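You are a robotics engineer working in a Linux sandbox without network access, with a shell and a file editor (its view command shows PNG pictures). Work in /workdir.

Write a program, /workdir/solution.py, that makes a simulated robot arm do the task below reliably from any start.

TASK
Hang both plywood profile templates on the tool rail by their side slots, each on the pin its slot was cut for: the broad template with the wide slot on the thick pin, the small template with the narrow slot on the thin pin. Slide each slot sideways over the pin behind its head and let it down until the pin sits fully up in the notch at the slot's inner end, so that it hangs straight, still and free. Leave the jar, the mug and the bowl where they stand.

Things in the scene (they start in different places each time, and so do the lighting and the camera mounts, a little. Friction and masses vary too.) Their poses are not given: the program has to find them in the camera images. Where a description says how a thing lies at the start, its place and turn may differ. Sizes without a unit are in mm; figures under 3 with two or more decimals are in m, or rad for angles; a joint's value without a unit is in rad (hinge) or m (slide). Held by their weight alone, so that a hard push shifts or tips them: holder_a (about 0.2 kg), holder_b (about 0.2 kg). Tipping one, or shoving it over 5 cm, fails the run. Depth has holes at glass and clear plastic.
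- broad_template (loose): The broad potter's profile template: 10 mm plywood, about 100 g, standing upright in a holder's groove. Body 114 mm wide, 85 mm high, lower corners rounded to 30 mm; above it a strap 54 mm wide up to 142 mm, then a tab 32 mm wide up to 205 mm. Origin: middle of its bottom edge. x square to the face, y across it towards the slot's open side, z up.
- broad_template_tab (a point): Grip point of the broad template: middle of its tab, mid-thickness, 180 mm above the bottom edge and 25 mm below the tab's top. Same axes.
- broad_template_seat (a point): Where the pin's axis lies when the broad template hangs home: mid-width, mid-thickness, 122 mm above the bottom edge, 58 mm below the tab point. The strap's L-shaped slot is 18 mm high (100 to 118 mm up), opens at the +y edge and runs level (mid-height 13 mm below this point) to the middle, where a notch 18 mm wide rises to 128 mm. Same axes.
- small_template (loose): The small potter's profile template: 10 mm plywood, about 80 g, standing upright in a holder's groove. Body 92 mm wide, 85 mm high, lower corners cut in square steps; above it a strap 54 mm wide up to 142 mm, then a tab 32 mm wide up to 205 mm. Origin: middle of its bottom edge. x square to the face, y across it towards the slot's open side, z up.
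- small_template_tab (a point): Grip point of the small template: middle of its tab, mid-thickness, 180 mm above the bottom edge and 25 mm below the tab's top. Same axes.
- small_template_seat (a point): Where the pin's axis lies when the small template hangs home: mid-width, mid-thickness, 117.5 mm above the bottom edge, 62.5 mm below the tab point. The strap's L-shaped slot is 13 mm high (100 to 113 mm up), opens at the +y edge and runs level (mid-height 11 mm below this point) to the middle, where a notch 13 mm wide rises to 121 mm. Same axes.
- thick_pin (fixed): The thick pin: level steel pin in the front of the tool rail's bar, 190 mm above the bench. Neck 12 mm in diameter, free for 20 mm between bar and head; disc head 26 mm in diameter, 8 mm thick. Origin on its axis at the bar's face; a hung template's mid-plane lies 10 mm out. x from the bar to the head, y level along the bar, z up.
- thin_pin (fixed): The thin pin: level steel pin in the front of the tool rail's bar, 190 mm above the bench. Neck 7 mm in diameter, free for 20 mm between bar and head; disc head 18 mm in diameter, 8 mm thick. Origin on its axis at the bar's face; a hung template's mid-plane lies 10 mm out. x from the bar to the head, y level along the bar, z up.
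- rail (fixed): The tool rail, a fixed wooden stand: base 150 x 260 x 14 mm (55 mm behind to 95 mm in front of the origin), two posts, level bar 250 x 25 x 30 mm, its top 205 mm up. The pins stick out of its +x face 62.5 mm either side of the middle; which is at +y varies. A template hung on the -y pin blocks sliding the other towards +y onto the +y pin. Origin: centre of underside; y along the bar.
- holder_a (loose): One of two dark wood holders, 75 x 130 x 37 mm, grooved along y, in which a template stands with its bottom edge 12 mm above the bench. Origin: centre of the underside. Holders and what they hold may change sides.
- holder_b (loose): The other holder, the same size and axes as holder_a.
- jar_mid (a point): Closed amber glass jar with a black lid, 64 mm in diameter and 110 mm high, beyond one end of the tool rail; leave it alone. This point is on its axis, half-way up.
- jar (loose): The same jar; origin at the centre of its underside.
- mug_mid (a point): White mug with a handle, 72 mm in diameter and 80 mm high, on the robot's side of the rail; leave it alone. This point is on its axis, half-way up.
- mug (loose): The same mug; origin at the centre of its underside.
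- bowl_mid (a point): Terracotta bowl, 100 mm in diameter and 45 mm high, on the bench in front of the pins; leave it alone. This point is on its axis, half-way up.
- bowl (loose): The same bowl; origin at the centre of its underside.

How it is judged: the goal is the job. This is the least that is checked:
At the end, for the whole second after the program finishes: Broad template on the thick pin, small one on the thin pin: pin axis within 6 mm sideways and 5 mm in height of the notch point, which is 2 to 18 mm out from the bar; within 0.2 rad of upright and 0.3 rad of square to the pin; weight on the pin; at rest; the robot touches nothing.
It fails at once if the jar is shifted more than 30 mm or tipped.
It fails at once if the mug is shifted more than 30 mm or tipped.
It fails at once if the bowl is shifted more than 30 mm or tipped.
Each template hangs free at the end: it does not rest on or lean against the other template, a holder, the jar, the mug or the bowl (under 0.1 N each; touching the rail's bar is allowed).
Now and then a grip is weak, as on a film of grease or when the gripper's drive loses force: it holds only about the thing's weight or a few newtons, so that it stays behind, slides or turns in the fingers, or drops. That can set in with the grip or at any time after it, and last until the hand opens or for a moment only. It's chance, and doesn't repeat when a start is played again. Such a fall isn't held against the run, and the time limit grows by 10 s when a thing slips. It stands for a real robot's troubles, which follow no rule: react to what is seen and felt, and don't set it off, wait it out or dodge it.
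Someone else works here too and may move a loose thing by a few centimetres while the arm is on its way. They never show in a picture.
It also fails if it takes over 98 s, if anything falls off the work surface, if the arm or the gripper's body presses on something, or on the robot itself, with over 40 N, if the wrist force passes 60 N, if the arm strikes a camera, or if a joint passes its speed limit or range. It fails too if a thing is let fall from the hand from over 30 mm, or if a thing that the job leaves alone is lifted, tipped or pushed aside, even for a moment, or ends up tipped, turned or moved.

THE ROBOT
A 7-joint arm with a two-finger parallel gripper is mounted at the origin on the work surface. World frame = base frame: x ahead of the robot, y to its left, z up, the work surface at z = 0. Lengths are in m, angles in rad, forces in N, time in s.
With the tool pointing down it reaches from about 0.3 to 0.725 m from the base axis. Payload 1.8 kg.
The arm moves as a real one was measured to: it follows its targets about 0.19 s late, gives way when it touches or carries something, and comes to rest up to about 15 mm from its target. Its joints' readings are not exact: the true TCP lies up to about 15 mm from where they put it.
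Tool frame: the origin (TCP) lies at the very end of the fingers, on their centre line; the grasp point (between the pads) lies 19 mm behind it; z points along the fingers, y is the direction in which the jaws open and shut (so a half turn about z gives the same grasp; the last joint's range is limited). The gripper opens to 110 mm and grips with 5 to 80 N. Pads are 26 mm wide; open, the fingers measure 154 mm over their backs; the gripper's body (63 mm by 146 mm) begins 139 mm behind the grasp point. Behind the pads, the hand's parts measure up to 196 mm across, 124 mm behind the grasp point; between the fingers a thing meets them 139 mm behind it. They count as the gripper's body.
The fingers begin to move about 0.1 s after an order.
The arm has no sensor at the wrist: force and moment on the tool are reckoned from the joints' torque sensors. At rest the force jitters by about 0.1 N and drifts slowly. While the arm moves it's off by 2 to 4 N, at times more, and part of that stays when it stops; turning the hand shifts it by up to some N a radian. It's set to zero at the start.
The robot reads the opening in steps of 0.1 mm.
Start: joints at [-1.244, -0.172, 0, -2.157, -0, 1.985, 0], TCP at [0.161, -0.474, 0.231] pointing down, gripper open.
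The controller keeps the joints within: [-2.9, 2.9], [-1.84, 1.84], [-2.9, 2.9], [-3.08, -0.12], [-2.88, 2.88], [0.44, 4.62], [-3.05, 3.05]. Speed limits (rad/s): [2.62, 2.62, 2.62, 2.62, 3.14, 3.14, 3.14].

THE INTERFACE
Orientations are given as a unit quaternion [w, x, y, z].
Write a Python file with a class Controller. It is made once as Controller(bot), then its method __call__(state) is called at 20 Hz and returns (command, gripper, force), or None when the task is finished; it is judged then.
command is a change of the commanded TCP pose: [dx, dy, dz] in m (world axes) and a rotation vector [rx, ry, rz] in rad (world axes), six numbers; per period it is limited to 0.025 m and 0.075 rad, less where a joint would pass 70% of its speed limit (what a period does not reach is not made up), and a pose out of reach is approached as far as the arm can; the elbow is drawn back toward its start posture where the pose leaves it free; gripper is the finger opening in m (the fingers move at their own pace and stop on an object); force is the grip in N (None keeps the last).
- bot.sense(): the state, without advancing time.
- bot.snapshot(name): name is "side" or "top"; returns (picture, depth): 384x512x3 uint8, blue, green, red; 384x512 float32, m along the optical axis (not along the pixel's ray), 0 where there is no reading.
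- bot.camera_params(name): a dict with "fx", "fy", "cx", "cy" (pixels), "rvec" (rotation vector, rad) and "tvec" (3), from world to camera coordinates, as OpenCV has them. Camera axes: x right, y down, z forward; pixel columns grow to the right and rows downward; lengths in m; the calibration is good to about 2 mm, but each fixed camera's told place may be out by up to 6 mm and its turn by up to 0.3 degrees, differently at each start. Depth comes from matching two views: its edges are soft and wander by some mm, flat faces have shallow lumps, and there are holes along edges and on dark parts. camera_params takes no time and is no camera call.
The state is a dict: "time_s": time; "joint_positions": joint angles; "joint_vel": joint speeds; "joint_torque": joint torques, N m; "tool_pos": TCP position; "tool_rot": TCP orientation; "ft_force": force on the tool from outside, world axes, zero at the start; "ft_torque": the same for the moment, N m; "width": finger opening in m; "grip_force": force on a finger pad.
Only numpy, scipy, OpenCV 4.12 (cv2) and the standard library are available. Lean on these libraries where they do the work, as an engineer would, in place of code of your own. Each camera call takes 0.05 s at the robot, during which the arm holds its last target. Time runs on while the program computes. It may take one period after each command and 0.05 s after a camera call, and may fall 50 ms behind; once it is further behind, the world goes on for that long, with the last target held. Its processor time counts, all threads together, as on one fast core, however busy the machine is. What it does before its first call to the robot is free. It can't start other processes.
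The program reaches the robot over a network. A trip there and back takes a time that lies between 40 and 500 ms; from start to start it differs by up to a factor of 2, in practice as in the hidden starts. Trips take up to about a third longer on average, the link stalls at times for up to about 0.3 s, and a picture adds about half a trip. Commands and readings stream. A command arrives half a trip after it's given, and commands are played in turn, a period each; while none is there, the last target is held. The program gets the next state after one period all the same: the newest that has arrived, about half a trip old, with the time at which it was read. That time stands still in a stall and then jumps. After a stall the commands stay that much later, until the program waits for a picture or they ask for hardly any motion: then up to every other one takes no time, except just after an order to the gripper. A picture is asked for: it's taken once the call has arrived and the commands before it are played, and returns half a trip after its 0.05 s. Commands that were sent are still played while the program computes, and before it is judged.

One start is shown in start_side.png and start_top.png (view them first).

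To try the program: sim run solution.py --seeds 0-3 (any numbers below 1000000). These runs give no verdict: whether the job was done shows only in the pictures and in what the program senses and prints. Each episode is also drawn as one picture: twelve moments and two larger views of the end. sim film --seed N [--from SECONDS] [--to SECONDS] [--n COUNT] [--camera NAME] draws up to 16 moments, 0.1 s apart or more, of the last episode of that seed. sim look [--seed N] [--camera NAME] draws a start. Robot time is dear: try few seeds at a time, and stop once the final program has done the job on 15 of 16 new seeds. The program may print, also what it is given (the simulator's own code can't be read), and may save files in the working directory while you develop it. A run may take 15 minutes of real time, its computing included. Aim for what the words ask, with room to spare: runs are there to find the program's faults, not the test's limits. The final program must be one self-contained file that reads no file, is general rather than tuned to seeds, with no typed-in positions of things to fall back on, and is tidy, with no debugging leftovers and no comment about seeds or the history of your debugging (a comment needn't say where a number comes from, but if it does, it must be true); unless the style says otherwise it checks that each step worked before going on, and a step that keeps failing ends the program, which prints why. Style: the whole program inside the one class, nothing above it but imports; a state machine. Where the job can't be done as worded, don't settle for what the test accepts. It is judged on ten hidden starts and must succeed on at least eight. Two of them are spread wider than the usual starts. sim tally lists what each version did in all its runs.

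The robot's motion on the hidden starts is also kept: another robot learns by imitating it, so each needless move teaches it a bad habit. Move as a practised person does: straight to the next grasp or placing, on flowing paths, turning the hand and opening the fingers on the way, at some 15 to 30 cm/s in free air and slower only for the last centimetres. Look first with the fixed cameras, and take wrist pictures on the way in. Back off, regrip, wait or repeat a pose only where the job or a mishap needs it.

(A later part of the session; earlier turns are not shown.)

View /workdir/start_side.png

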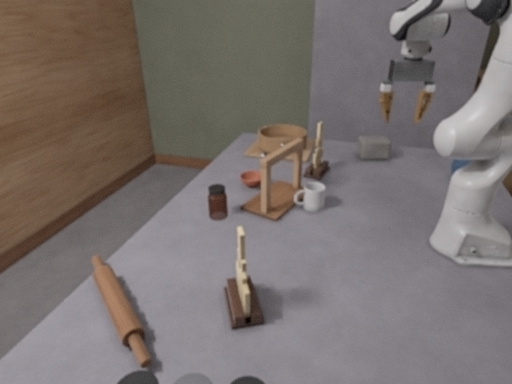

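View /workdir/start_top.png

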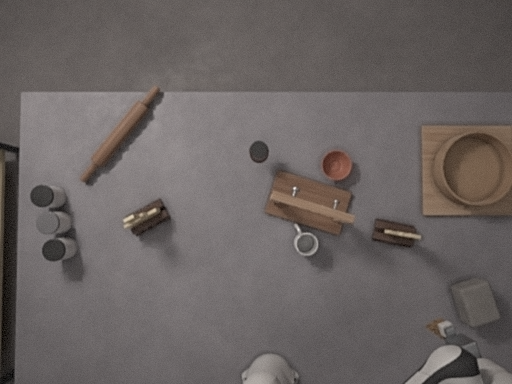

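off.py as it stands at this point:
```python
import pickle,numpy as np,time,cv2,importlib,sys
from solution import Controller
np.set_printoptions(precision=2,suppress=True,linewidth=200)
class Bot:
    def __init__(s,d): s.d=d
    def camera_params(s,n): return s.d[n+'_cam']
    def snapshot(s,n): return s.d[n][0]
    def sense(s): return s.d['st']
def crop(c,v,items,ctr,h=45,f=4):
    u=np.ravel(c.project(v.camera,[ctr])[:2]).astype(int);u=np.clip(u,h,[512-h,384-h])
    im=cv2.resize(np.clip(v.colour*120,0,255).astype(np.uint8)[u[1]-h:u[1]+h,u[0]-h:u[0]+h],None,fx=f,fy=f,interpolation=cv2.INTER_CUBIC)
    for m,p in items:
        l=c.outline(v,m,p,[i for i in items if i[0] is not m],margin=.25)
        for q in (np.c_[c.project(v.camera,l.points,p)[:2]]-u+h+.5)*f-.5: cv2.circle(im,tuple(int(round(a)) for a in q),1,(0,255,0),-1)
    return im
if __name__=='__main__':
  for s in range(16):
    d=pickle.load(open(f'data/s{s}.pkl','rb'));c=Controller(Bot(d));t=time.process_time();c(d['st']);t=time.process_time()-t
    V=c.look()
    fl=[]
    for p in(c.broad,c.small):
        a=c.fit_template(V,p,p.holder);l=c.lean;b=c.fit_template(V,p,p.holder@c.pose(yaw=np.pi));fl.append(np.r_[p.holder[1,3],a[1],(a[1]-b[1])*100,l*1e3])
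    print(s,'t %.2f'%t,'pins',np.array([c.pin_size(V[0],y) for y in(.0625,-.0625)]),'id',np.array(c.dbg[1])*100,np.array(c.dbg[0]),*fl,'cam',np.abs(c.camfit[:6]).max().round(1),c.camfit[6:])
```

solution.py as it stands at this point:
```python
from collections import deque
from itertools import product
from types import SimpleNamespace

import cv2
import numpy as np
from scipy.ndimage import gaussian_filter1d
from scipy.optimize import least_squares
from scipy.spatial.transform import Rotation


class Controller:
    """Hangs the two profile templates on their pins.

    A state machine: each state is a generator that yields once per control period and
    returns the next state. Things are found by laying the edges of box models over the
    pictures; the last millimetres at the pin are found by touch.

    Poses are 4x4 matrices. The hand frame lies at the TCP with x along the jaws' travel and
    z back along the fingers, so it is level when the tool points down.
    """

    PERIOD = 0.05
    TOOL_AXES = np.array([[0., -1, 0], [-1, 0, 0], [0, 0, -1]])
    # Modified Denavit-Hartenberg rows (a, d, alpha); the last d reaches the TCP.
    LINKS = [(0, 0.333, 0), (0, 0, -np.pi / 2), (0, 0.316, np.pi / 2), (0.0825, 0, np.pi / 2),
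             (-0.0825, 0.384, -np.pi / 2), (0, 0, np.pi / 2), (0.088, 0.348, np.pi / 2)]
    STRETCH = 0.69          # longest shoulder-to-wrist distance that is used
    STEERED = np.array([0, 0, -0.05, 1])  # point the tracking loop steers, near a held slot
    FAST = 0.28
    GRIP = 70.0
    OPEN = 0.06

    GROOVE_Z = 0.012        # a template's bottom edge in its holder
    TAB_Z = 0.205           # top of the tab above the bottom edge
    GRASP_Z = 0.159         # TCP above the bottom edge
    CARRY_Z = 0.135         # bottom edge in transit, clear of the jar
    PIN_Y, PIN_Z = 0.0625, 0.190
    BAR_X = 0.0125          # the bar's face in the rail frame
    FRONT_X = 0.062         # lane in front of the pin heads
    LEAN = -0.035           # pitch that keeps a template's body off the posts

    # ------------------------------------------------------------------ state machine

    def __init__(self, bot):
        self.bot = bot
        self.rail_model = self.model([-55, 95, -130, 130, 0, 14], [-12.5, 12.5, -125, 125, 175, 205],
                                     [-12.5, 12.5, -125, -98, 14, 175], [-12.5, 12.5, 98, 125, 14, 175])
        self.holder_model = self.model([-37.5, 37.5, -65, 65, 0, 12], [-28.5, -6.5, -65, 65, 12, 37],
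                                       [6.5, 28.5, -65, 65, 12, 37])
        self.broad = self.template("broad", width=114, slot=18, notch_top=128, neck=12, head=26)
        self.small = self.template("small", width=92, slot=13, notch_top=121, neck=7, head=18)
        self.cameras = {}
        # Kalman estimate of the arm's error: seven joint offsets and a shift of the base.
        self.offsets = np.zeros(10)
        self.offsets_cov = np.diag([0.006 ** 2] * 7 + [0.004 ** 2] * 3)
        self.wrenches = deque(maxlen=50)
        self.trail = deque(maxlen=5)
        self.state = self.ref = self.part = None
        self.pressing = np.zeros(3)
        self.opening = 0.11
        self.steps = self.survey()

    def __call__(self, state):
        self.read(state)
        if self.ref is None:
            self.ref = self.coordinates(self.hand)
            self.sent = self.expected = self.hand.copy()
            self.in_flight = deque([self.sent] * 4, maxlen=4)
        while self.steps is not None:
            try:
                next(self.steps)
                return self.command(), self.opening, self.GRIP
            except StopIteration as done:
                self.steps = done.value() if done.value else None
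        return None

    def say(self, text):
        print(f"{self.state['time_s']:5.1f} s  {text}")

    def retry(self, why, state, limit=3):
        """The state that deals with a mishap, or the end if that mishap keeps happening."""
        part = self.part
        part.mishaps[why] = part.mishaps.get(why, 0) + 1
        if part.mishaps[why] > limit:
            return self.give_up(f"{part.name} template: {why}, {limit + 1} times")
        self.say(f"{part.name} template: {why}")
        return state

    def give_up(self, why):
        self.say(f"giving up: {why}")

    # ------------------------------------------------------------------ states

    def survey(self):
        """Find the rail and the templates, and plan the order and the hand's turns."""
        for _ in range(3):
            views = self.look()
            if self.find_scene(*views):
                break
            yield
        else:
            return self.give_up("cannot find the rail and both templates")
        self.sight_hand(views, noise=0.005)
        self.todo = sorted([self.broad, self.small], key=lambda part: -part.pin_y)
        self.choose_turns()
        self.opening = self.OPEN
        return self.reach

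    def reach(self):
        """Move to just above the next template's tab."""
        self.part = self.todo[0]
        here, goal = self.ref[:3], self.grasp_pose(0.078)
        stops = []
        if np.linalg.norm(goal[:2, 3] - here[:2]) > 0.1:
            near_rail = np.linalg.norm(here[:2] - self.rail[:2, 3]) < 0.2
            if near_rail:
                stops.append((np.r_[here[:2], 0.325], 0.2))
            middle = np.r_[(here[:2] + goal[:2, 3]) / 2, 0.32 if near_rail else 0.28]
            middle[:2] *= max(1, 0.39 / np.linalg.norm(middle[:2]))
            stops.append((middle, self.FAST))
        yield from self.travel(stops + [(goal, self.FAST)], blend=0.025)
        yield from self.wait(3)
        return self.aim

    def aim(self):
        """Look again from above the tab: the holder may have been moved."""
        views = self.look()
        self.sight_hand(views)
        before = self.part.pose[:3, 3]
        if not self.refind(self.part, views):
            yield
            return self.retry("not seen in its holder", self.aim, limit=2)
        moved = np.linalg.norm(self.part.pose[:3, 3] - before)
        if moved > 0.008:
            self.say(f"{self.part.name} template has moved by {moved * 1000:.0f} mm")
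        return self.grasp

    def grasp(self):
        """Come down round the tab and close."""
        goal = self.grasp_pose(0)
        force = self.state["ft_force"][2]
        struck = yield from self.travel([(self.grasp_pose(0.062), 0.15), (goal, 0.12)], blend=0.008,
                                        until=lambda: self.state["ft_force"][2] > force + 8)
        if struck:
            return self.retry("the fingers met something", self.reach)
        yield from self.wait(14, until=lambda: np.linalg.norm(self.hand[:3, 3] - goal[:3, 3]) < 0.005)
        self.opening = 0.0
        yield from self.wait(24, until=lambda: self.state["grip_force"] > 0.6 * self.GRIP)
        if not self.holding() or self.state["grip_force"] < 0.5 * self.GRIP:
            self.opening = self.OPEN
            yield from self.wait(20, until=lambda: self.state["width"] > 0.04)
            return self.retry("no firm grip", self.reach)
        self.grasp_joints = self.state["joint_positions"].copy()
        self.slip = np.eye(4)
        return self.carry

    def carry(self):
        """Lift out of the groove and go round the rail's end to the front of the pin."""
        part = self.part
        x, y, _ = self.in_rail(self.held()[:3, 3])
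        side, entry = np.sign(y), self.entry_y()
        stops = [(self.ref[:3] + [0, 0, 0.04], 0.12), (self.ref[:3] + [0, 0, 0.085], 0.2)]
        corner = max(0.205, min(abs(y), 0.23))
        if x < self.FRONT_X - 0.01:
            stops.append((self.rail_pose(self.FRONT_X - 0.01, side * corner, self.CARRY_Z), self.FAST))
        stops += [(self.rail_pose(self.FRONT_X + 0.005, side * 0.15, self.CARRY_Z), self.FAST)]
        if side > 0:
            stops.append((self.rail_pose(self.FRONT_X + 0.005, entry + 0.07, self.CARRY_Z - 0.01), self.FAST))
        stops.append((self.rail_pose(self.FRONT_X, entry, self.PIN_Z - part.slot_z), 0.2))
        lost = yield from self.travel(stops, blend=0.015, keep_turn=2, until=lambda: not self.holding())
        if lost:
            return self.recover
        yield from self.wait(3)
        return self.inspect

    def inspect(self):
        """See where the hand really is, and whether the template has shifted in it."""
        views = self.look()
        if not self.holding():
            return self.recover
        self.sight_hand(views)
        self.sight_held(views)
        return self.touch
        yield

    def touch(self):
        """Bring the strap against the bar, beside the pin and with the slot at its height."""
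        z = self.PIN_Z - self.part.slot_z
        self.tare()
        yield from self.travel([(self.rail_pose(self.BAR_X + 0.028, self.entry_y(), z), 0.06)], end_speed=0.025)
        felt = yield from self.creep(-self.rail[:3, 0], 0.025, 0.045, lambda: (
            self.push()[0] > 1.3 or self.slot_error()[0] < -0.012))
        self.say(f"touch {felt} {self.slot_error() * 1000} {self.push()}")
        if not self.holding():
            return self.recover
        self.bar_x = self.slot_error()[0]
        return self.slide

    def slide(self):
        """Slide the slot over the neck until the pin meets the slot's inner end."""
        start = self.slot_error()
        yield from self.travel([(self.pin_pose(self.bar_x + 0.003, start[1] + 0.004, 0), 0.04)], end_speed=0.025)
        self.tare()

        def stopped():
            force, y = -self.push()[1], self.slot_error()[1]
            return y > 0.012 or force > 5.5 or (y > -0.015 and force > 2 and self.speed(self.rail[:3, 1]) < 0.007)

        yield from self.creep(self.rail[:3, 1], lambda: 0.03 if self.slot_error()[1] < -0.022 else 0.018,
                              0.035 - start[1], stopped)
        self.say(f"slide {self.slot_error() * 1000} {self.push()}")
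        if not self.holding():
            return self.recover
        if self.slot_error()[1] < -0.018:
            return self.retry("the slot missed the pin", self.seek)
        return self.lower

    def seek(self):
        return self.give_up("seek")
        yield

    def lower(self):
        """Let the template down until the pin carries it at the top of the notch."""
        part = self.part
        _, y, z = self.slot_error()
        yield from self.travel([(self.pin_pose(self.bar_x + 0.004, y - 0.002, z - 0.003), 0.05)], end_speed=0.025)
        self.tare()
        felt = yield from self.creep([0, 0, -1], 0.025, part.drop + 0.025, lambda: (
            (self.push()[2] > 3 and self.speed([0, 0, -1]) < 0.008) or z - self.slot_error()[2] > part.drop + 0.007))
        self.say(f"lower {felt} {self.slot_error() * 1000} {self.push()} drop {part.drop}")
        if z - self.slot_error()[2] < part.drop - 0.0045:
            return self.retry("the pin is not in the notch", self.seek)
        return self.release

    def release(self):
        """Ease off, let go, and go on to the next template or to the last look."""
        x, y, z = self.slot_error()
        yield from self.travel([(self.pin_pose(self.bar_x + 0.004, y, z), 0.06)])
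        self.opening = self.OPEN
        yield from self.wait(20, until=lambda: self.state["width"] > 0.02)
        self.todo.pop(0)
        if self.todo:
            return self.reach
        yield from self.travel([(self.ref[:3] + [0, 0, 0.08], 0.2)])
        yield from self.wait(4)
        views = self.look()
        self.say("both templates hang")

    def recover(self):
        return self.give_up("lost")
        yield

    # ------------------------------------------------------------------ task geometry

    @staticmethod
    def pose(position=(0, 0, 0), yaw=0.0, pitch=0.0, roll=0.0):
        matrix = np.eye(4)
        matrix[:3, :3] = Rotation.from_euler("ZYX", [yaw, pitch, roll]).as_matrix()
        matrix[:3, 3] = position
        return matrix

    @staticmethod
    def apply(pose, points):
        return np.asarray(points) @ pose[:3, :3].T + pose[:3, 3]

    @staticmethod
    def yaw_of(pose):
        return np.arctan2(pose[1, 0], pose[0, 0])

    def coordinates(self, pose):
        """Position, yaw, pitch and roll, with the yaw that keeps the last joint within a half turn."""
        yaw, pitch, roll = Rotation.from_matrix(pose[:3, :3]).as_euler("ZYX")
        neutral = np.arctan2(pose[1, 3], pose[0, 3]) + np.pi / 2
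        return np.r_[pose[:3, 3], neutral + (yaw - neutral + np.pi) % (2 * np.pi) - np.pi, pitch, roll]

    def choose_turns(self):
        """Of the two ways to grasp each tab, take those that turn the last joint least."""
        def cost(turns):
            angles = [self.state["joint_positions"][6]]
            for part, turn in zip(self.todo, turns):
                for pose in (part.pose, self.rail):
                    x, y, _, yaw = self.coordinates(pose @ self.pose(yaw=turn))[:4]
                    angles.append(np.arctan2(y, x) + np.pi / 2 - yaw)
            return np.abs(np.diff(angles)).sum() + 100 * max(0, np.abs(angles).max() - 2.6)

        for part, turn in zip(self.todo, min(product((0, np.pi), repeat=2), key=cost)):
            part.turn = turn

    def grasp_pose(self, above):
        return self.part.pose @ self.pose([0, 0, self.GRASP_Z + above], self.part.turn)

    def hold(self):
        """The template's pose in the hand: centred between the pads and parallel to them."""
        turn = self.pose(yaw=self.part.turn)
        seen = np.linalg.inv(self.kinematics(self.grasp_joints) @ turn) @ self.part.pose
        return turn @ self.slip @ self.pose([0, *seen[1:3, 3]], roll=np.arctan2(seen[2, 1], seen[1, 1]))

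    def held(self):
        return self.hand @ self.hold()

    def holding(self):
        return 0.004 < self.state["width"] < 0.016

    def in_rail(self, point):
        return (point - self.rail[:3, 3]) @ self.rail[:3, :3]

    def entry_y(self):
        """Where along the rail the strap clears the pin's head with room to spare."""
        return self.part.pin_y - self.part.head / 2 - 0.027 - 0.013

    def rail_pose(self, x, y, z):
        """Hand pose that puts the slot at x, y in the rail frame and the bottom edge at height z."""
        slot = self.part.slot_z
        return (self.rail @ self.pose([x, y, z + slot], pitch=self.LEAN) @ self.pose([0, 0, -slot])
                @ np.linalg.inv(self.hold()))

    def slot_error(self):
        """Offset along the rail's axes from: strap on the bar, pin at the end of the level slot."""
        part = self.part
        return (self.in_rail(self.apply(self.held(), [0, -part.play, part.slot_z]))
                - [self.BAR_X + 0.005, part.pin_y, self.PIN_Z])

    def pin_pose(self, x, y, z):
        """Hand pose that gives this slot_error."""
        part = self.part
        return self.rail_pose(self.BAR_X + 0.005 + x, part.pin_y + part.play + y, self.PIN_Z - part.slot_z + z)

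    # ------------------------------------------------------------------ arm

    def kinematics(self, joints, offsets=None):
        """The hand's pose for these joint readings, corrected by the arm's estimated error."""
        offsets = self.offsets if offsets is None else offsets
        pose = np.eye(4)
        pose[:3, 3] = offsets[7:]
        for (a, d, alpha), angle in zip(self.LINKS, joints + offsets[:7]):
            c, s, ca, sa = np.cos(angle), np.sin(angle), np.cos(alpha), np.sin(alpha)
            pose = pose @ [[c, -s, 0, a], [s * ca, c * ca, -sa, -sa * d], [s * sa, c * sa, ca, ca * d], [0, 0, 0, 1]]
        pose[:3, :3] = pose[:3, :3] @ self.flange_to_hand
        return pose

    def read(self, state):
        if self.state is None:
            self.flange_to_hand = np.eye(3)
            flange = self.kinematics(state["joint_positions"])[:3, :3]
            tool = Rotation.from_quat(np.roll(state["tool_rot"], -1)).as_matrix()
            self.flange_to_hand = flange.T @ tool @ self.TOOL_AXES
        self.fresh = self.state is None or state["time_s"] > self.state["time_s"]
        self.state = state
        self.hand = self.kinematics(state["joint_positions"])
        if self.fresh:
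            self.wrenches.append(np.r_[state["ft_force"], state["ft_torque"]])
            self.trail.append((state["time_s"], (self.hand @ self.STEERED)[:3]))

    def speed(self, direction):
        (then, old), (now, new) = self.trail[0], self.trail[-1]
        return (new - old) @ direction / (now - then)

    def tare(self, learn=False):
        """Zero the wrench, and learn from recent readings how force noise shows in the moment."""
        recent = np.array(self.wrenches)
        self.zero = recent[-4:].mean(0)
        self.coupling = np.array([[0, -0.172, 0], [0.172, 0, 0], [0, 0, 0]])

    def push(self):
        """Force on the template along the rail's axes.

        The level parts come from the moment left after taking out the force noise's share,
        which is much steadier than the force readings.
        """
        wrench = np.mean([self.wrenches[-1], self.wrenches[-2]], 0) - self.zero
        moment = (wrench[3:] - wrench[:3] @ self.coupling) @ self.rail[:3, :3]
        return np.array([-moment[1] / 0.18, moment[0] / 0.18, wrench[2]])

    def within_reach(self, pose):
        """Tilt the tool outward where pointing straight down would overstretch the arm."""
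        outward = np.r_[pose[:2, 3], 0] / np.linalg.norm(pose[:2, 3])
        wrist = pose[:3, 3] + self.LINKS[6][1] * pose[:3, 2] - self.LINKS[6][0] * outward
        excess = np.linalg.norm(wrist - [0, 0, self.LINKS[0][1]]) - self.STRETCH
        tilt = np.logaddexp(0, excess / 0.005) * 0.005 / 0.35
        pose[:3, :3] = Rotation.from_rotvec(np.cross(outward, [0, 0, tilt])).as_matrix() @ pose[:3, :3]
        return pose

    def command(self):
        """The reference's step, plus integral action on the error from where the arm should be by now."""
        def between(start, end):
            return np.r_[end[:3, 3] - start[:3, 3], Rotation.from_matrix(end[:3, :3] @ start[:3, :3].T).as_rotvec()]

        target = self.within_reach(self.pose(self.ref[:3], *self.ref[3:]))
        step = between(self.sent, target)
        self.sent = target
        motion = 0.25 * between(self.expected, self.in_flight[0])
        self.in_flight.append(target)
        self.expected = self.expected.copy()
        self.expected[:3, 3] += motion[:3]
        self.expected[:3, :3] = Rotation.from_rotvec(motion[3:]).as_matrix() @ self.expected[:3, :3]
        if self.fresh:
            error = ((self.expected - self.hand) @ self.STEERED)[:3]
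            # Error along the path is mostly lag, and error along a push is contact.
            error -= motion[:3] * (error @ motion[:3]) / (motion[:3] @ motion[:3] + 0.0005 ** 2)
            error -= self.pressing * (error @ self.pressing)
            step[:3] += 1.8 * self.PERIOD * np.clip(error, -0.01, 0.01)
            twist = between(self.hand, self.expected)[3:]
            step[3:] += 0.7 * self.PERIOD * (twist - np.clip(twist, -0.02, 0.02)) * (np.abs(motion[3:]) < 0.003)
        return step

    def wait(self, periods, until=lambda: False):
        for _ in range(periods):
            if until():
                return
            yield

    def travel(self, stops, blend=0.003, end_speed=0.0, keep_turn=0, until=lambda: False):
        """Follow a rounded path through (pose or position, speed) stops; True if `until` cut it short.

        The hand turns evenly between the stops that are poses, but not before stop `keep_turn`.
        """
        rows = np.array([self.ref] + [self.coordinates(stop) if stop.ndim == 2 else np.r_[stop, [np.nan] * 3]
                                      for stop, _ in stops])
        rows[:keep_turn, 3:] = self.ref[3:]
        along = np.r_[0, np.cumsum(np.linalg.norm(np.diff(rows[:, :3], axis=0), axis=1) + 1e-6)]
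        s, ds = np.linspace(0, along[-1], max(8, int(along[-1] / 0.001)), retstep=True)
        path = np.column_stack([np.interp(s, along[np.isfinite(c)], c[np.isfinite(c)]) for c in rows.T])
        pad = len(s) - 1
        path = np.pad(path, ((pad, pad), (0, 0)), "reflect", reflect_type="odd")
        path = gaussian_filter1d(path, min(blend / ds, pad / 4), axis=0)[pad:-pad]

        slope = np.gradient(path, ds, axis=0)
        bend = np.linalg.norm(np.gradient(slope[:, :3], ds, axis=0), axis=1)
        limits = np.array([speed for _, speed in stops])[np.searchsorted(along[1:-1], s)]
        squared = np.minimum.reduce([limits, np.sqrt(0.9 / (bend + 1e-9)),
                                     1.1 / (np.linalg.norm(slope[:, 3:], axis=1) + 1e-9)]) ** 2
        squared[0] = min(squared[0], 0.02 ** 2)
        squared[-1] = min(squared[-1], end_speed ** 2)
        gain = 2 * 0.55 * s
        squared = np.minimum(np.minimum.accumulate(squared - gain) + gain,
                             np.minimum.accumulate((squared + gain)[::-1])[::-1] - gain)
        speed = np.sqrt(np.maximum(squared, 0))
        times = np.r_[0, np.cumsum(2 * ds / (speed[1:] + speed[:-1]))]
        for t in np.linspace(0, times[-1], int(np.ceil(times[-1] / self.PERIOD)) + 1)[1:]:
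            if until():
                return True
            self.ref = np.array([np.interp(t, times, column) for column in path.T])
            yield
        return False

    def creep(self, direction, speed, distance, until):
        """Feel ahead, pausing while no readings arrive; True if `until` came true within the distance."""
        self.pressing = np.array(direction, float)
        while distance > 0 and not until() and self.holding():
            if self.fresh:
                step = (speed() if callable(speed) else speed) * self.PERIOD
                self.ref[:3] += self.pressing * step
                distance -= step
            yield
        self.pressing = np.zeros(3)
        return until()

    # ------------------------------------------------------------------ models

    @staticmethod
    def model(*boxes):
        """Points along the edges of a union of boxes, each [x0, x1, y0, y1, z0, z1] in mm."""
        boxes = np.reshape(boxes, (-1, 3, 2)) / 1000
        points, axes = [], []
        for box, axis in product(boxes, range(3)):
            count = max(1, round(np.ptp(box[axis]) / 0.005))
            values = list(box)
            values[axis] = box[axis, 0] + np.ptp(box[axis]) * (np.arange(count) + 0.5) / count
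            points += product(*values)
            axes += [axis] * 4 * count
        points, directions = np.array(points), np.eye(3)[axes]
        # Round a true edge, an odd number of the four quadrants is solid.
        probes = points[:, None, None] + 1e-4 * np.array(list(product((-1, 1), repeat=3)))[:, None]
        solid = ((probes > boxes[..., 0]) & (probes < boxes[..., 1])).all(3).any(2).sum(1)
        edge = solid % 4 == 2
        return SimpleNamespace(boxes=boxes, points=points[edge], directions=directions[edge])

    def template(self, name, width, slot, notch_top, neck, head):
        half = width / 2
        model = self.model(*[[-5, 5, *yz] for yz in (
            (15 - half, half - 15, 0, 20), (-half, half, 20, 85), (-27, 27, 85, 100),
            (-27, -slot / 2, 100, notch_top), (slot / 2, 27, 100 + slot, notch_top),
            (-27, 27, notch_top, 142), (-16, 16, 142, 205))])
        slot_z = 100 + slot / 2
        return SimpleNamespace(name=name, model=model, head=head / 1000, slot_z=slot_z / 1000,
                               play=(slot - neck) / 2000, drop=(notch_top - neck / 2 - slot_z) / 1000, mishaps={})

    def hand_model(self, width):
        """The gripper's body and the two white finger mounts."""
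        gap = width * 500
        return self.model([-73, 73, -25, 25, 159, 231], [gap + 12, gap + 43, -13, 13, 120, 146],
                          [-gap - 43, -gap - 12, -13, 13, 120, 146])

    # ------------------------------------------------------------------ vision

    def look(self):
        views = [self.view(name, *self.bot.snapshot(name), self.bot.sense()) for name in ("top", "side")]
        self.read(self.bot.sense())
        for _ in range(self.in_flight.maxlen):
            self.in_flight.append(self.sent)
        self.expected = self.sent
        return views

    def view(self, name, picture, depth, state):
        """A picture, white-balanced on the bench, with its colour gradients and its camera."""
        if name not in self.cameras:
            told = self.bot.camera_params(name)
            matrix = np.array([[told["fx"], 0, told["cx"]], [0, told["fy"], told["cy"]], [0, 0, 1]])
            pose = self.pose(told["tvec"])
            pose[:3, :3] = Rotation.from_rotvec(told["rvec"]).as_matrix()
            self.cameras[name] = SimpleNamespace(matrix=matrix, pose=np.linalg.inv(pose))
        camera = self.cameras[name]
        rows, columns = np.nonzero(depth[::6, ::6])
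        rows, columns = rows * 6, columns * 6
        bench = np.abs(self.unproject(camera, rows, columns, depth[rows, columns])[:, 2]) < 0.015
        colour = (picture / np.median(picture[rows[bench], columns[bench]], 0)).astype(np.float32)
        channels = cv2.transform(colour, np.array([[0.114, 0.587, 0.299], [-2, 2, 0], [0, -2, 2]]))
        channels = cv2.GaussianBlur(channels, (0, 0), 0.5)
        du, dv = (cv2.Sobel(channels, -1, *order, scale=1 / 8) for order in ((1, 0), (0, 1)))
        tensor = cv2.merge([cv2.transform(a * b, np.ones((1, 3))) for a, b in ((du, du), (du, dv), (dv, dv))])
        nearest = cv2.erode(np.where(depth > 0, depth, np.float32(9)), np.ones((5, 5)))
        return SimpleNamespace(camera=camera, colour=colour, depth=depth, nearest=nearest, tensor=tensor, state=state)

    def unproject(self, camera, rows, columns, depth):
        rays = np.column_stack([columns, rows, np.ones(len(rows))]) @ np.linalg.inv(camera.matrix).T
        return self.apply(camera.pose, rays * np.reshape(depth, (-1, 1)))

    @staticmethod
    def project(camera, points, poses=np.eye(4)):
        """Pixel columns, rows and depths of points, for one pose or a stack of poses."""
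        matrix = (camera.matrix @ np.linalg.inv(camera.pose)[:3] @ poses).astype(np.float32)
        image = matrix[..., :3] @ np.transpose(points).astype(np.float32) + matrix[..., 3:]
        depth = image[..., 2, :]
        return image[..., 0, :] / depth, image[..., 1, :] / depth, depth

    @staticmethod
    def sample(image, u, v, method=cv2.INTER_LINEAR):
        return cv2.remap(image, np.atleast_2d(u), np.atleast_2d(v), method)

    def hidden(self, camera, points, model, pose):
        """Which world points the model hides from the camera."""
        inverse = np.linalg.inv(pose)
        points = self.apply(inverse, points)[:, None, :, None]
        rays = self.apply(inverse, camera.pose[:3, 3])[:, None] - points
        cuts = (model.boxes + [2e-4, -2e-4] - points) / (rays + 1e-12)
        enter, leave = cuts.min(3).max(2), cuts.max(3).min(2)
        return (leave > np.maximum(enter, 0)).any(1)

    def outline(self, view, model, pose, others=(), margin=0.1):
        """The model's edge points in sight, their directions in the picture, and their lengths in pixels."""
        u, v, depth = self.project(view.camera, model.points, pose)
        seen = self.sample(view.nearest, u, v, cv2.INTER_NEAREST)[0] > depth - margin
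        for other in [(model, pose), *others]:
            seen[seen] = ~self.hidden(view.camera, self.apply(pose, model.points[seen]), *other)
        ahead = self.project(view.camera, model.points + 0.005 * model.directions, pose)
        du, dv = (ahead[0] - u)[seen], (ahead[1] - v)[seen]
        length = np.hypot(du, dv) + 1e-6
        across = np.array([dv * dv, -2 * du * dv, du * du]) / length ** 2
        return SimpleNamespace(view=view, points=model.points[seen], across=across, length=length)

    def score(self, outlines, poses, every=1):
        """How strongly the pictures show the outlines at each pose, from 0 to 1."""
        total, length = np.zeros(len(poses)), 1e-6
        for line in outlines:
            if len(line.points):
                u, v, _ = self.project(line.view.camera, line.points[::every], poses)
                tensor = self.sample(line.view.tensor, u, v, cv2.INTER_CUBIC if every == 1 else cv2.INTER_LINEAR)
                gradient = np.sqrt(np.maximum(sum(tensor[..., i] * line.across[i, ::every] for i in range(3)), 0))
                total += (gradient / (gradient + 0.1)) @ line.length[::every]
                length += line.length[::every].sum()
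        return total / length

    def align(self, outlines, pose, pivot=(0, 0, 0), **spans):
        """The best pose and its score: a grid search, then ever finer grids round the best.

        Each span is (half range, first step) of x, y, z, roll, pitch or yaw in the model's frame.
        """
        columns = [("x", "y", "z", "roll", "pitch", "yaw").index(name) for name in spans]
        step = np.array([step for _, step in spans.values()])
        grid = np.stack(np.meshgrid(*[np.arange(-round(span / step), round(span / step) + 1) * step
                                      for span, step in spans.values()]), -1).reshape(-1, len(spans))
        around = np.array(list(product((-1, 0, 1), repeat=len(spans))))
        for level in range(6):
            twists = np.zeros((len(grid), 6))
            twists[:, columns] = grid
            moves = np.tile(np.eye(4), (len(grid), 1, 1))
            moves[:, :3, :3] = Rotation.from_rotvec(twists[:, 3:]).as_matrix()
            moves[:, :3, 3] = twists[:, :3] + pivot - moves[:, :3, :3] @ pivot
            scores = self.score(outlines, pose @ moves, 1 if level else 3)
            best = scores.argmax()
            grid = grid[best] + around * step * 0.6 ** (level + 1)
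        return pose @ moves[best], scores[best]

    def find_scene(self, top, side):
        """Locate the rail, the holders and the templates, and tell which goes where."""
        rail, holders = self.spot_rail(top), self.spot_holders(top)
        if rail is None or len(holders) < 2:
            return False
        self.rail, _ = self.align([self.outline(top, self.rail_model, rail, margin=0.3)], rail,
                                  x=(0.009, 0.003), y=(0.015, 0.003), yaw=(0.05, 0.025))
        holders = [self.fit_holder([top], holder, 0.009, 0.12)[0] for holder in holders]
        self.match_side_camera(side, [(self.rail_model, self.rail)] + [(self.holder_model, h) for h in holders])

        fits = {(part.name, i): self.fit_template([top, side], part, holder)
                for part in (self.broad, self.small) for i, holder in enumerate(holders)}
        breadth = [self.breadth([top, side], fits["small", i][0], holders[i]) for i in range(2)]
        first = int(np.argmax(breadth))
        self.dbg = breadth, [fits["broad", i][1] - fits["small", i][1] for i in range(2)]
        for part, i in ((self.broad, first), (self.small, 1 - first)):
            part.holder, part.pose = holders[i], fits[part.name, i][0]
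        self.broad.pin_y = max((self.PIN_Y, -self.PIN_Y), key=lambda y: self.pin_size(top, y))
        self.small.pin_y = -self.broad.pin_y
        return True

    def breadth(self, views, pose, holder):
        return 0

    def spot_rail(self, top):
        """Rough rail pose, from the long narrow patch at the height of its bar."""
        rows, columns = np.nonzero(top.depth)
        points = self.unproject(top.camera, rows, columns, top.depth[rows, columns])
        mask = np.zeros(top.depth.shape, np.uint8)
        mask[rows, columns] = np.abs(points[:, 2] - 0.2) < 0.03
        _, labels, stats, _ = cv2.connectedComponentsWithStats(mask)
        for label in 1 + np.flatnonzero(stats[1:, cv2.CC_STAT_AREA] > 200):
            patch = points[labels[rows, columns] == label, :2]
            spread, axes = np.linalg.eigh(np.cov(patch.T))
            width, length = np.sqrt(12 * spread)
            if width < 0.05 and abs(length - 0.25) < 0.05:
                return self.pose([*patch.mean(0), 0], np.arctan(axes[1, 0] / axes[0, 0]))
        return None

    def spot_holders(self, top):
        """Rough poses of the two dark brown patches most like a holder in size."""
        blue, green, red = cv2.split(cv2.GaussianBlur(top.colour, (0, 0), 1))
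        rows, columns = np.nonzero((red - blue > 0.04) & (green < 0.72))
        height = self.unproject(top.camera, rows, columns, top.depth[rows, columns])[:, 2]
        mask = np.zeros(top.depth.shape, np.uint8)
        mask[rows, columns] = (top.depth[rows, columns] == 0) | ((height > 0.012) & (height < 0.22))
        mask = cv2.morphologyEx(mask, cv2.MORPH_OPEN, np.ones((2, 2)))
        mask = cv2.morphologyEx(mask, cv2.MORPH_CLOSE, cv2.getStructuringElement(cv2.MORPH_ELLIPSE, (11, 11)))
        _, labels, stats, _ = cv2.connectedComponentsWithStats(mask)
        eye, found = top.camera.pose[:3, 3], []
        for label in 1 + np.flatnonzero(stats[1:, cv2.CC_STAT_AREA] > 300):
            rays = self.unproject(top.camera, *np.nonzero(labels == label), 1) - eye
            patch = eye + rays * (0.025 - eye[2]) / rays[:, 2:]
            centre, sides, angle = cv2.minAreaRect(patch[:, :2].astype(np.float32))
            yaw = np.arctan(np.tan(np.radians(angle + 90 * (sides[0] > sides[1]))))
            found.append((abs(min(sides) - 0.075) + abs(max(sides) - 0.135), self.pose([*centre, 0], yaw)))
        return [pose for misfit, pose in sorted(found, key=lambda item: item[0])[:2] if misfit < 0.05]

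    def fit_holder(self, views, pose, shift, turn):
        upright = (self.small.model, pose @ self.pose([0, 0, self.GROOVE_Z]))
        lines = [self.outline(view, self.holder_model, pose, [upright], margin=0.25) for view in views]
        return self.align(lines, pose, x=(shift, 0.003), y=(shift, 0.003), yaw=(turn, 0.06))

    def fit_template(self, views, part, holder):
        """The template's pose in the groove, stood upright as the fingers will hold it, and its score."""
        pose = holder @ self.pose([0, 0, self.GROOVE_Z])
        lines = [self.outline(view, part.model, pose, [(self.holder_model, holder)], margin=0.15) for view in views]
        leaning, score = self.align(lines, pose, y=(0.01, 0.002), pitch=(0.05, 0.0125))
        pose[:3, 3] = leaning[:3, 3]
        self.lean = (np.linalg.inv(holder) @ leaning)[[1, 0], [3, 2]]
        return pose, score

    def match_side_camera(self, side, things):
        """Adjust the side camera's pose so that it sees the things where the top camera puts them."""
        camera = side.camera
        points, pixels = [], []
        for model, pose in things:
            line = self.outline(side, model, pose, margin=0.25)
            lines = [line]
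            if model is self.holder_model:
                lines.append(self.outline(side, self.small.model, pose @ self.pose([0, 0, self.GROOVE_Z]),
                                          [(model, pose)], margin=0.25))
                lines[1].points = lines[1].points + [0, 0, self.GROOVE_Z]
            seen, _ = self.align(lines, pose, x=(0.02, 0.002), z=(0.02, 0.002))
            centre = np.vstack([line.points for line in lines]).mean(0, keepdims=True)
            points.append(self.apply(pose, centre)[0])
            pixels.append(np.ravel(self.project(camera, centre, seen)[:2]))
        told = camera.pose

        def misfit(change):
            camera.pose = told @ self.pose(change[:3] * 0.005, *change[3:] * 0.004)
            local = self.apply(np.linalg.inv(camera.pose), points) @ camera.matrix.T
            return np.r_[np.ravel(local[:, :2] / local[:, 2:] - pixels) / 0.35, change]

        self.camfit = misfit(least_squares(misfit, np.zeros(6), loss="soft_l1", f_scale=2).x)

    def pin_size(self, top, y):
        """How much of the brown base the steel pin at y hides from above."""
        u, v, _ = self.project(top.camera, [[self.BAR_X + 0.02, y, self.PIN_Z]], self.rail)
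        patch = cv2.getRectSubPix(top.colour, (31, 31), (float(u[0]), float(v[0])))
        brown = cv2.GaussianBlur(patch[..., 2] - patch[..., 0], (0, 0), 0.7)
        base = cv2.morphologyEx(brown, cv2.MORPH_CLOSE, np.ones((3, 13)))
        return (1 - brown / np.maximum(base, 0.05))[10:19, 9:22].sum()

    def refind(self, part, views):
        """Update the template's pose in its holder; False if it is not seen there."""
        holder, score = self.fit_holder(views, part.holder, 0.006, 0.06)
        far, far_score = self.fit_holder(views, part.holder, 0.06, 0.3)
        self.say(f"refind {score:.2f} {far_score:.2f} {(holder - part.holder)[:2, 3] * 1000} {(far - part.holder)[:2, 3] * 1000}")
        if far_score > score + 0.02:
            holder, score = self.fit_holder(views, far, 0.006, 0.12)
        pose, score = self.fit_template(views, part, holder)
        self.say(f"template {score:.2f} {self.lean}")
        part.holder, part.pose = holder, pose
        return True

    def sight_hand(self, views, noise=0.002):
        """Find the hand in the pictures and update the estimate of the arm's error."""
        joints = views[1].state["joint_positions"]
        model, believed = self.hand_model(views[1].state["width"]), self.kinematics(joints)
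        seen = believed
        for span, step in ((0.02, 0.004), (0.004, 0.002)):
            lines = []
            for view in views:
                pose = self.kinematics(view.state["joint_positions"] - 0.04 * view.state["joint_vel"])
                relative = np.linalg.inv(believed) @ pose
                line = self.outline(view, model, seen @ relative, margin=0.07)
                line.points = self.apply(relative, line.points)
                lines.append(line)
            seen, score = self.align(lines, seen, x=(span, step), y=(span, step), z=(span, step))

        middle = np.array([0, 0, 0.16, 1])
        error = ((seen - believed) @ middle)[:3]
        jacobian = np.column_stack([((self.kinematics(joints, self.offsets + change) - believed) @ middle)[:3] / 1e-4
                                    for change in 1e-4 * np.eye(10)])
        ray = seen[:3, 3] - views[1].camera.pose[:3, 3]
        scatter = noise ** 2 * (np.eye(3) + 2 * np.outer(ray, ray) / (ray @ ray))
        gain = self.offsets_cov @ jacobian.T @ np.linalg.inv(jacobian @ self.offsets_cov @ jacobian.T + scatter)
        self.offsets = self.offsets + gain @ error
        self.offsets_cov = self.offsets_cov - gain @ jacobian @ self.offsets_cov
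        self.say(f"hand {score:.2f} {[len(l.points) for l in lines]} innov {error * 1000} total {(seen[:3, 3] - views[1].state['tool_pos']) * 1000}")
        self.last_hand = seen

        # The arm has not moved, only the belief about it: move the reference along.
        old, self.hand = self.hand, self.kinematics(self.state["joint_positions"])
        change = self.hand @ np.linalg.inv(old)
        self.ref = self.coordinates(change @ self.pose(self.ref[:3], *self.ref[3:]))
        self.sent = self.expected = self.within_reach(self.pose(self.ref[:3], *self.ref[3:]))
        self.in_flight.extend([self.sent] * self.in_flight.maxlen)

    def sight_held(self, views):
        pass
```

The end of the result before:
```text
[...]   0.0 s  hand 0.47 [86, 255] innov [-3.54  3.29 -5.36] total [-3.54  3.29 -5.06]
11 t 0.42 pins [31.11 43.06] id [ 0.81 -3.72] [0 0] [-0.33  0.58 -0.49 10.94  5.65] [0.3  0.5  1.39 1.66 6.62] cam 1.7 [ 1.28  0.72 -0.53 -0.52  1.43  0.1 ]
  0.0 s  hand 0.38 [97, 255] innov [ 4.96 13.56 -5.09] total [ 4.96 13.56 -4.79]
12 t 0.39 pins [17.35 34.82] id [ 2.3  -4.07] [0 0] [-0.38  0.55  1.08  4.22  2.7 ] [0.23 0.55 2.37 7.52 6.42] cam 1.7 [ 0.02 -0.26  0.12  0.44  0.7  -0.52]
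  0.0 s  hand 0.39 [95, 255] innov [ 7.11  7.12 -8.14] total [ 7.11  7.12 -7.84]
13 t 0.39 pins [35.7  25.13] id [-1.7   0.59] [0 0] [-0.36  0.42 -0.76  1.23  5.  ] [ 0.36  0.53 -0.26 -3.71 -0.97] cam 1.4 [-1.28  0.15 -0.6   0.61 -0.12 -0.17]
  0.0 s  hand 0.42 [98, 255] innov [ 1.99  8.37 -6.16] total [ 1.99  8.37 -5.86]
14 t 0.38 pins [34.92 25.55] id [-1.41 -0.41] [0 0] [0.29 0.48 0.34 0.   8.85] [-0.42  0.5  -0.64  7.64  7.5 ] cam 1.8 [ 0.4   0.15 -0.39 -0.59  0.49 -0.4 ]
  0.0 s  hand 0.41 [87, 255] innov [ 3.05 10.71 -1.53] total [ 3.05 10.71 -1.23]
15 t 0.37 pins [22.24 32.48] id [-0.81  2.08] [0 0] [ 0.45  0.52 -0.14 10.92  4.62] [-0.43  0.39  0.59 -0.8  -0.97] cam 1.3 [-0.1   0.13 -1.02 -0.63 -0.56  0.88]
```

```bash
cd /workdir; sed -i 's/first = int(np.argmax(breadth))/first = int(np.argmax([fits["broad", i][1] - fits["small", i][1] for i in range(2)]))/' solution.py; python3 off.py | grep -v hand; cat > off2.py <<'E'
from off import *
rows=[]
for s in map(int,sys.argv[1:]):
    d=pickle.load(open(f'data/s{s}.pkl','rb'));c=Controller(Bot(d));c(d['st']);V=c.look();r=[]
    for p in(c.broad,c.small):
        for v in V:
            for it in([],[(p.model,p.pose),(c.holder_model,p.holder)]):
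                h=26 if v is V[0] else (65 if p.pose[1,3]>0 else 32)
                r.append(cv2.resize(crop(c,v,it,p.pose[:3,3]+[0,0,.08],h,520//(2*h)),(260,260),interpolation=cv2.INTER_AREA))
    rows.append(np.hstack(r))
cv2.imwrite('top.png',np.vstack(rows))
E
python3 off2.py 1 5 7 9 13 14 15 >/dev/null
```

View /workdir/top.png

```text
0 t 0.38 pins [31.61 21.61] id [ 2.43 -2.58] [0 0] [-0.32  0.57  1.32  4.36 -4.5 ] [ 0.33  0.58  1.86  0.96 19.03] cam 4.0 [ 1.66 -0.22  1.8  -1.47 -0.82 -0.44]
1 t 0.36 pins [26.12 34.66] id [ 0.34 -1.51] [0 0] [  0.38   0.57  -0.04 -11.1    6.62] [-0.41  0.6  -0.34  0.37  9.8 ] cam 1.6 [-1.36 -0.35 -1.04  0.48  0.14  0.74]
2 t 0.35 pins [37.81 27.68] id [ 2.47 -1.57] [0 0] [ 0.41  0.61  0.92 -3.9   0.  ] [-0.34  0.58 -0.37  3.23  0.  ] cam 0.7 [-0.18 -0.37 -0.25  0.14  0.38  0.53]
3 t 0.35 pins [35.43 25.15] id [ 1.92 -3.21] [0 0] [ 0.37  0.48  0.85 -9.13 -0.97] [-0.29  0.42 -0.4  -2.63 -9.8 ] cam 1.1 [ 0.77 -0.11  0.52 -0.32 -0.65 -0.43]
4 t 0.35 pins [25.57 34.48] id [ 0.83 -3.54] [0 0] [ 0.25  0.55 -0.8   4.03 -2.7 ] [-0.38  0.47  0.95 -6.25 55.55] cam 0.7 [ 0.23 -0.54 -0.35  0.66  0.79  0.25]
5 t 0.36 pins [31.92 23.83] id [ 2.16 -0.16] [0 0] [0.26 0.61 0.7  0.97 1.08] [ -0.33   0.55  -1.19 -10.09  13.47] cam 1.9 [-0.5  -0.43 -0.13  0.77  0.83 -0.18]
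6 t 0.36 pins [31.06 21.37] id [-3.69  1.86] [0 0] [  0.27   0.49   1.08   5.23 -10.05] [-0.28  0.46  1.73  3.2   0.97] cam 2.5 [ 1.05 -0.11  0.91 -1.26 -0.51  0.24]
7 t 0.36 pins [25.57 34.35] id [ 0.34 -2.4 ] [0 0] [-0.3   0.56  0.06 -5.36  0.97] [  0.34   0.57   0.34 -10.26  -4.73] cam 0.2 [ 0.54 -0.03 -0.21 -0.12  0.29  0.18]
8 t 0.39 pins [29.45 42.13] id [-0.7   3.37] [0 0] [0.4  0.52 1.04 8.76 5.05] [-0.46  0.56 -1.25  5.28  1.08] cam 0.9 [-0.84 -0.08  1.14  0.29  0.13 -0.66]
9 t 0.33 pins [20.86 36.6 ] id [-2.31  0.93] [0 0] [-0.27  0.58 -0.84 -7.23 16.35] [ 0.33  0.55 -0.1  11.41 -2.77] cam 1.4 [-0.99 -0.86 -0.45  1.05  0.7   1.34]
10 t 0.35 pins [23.27 38.85] id [-2.3   2.87] [0 0] [ 0.3   0.5   1.46 -4.97  5.  ] [-0.27  0.55 -0.98 11.3   3.53] cam 1.0 [-0.22 -0.72  0.01  0.28  0.43  0.28]
11 t 0.46 pins [31.11 43.06] id [ 0.81 -3.72] [0 0] [-0.33  0.58 -0.49 10.94  5.65] [0.3  0.5  1.39 1.66 6.62] cam 1.7 [ 1.28  0.72 -0.53 -0.52  1.43  0.1 ]
12 t 0.38 pins [17.35 34.82] id [ 2.3  -4.07] [0 0] [-0.38  0.55  1.08  4.22  2.7 ] [0.23 0.55 2.37 7.52 6.42] cam 1.7 [ 0.02 -0.26  0.12  0.44  0.7  -0.52]
13 t 0.38 pins [35.7  25.13] id [-1.7   0.59] [0 0] [ 0.36  0.53 -0.3  -4.43  0.  ] [-0.36  0.44 -1.14 -0.54  4.62] cam 1.4 [-1.28  0.15 -0.6   0.61 -0.12 -0.17]
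14 t 0.38 pins [34.92 25.55] id [-1.41 -0.41] [0 0] [-0.42  0.49 -0.82 -0.08  2.3 ] [0.29 0.5  0.09 0.63 9.3 ] cam 1.8 [ 0.4   0.15 -0.39 -0.59  0.49 -0.4 ]
15 t 0.36 pins [22.24 32.48] id [-0.81  2.08] [0 0] [-0.43  0.41  0.77 -2.    7.05] [ 0.45  0.53  0.23 12.46  3.53] cam 1.3 [-0.1   0.13 -1.02 -0.63 -0.56  0.88]
```

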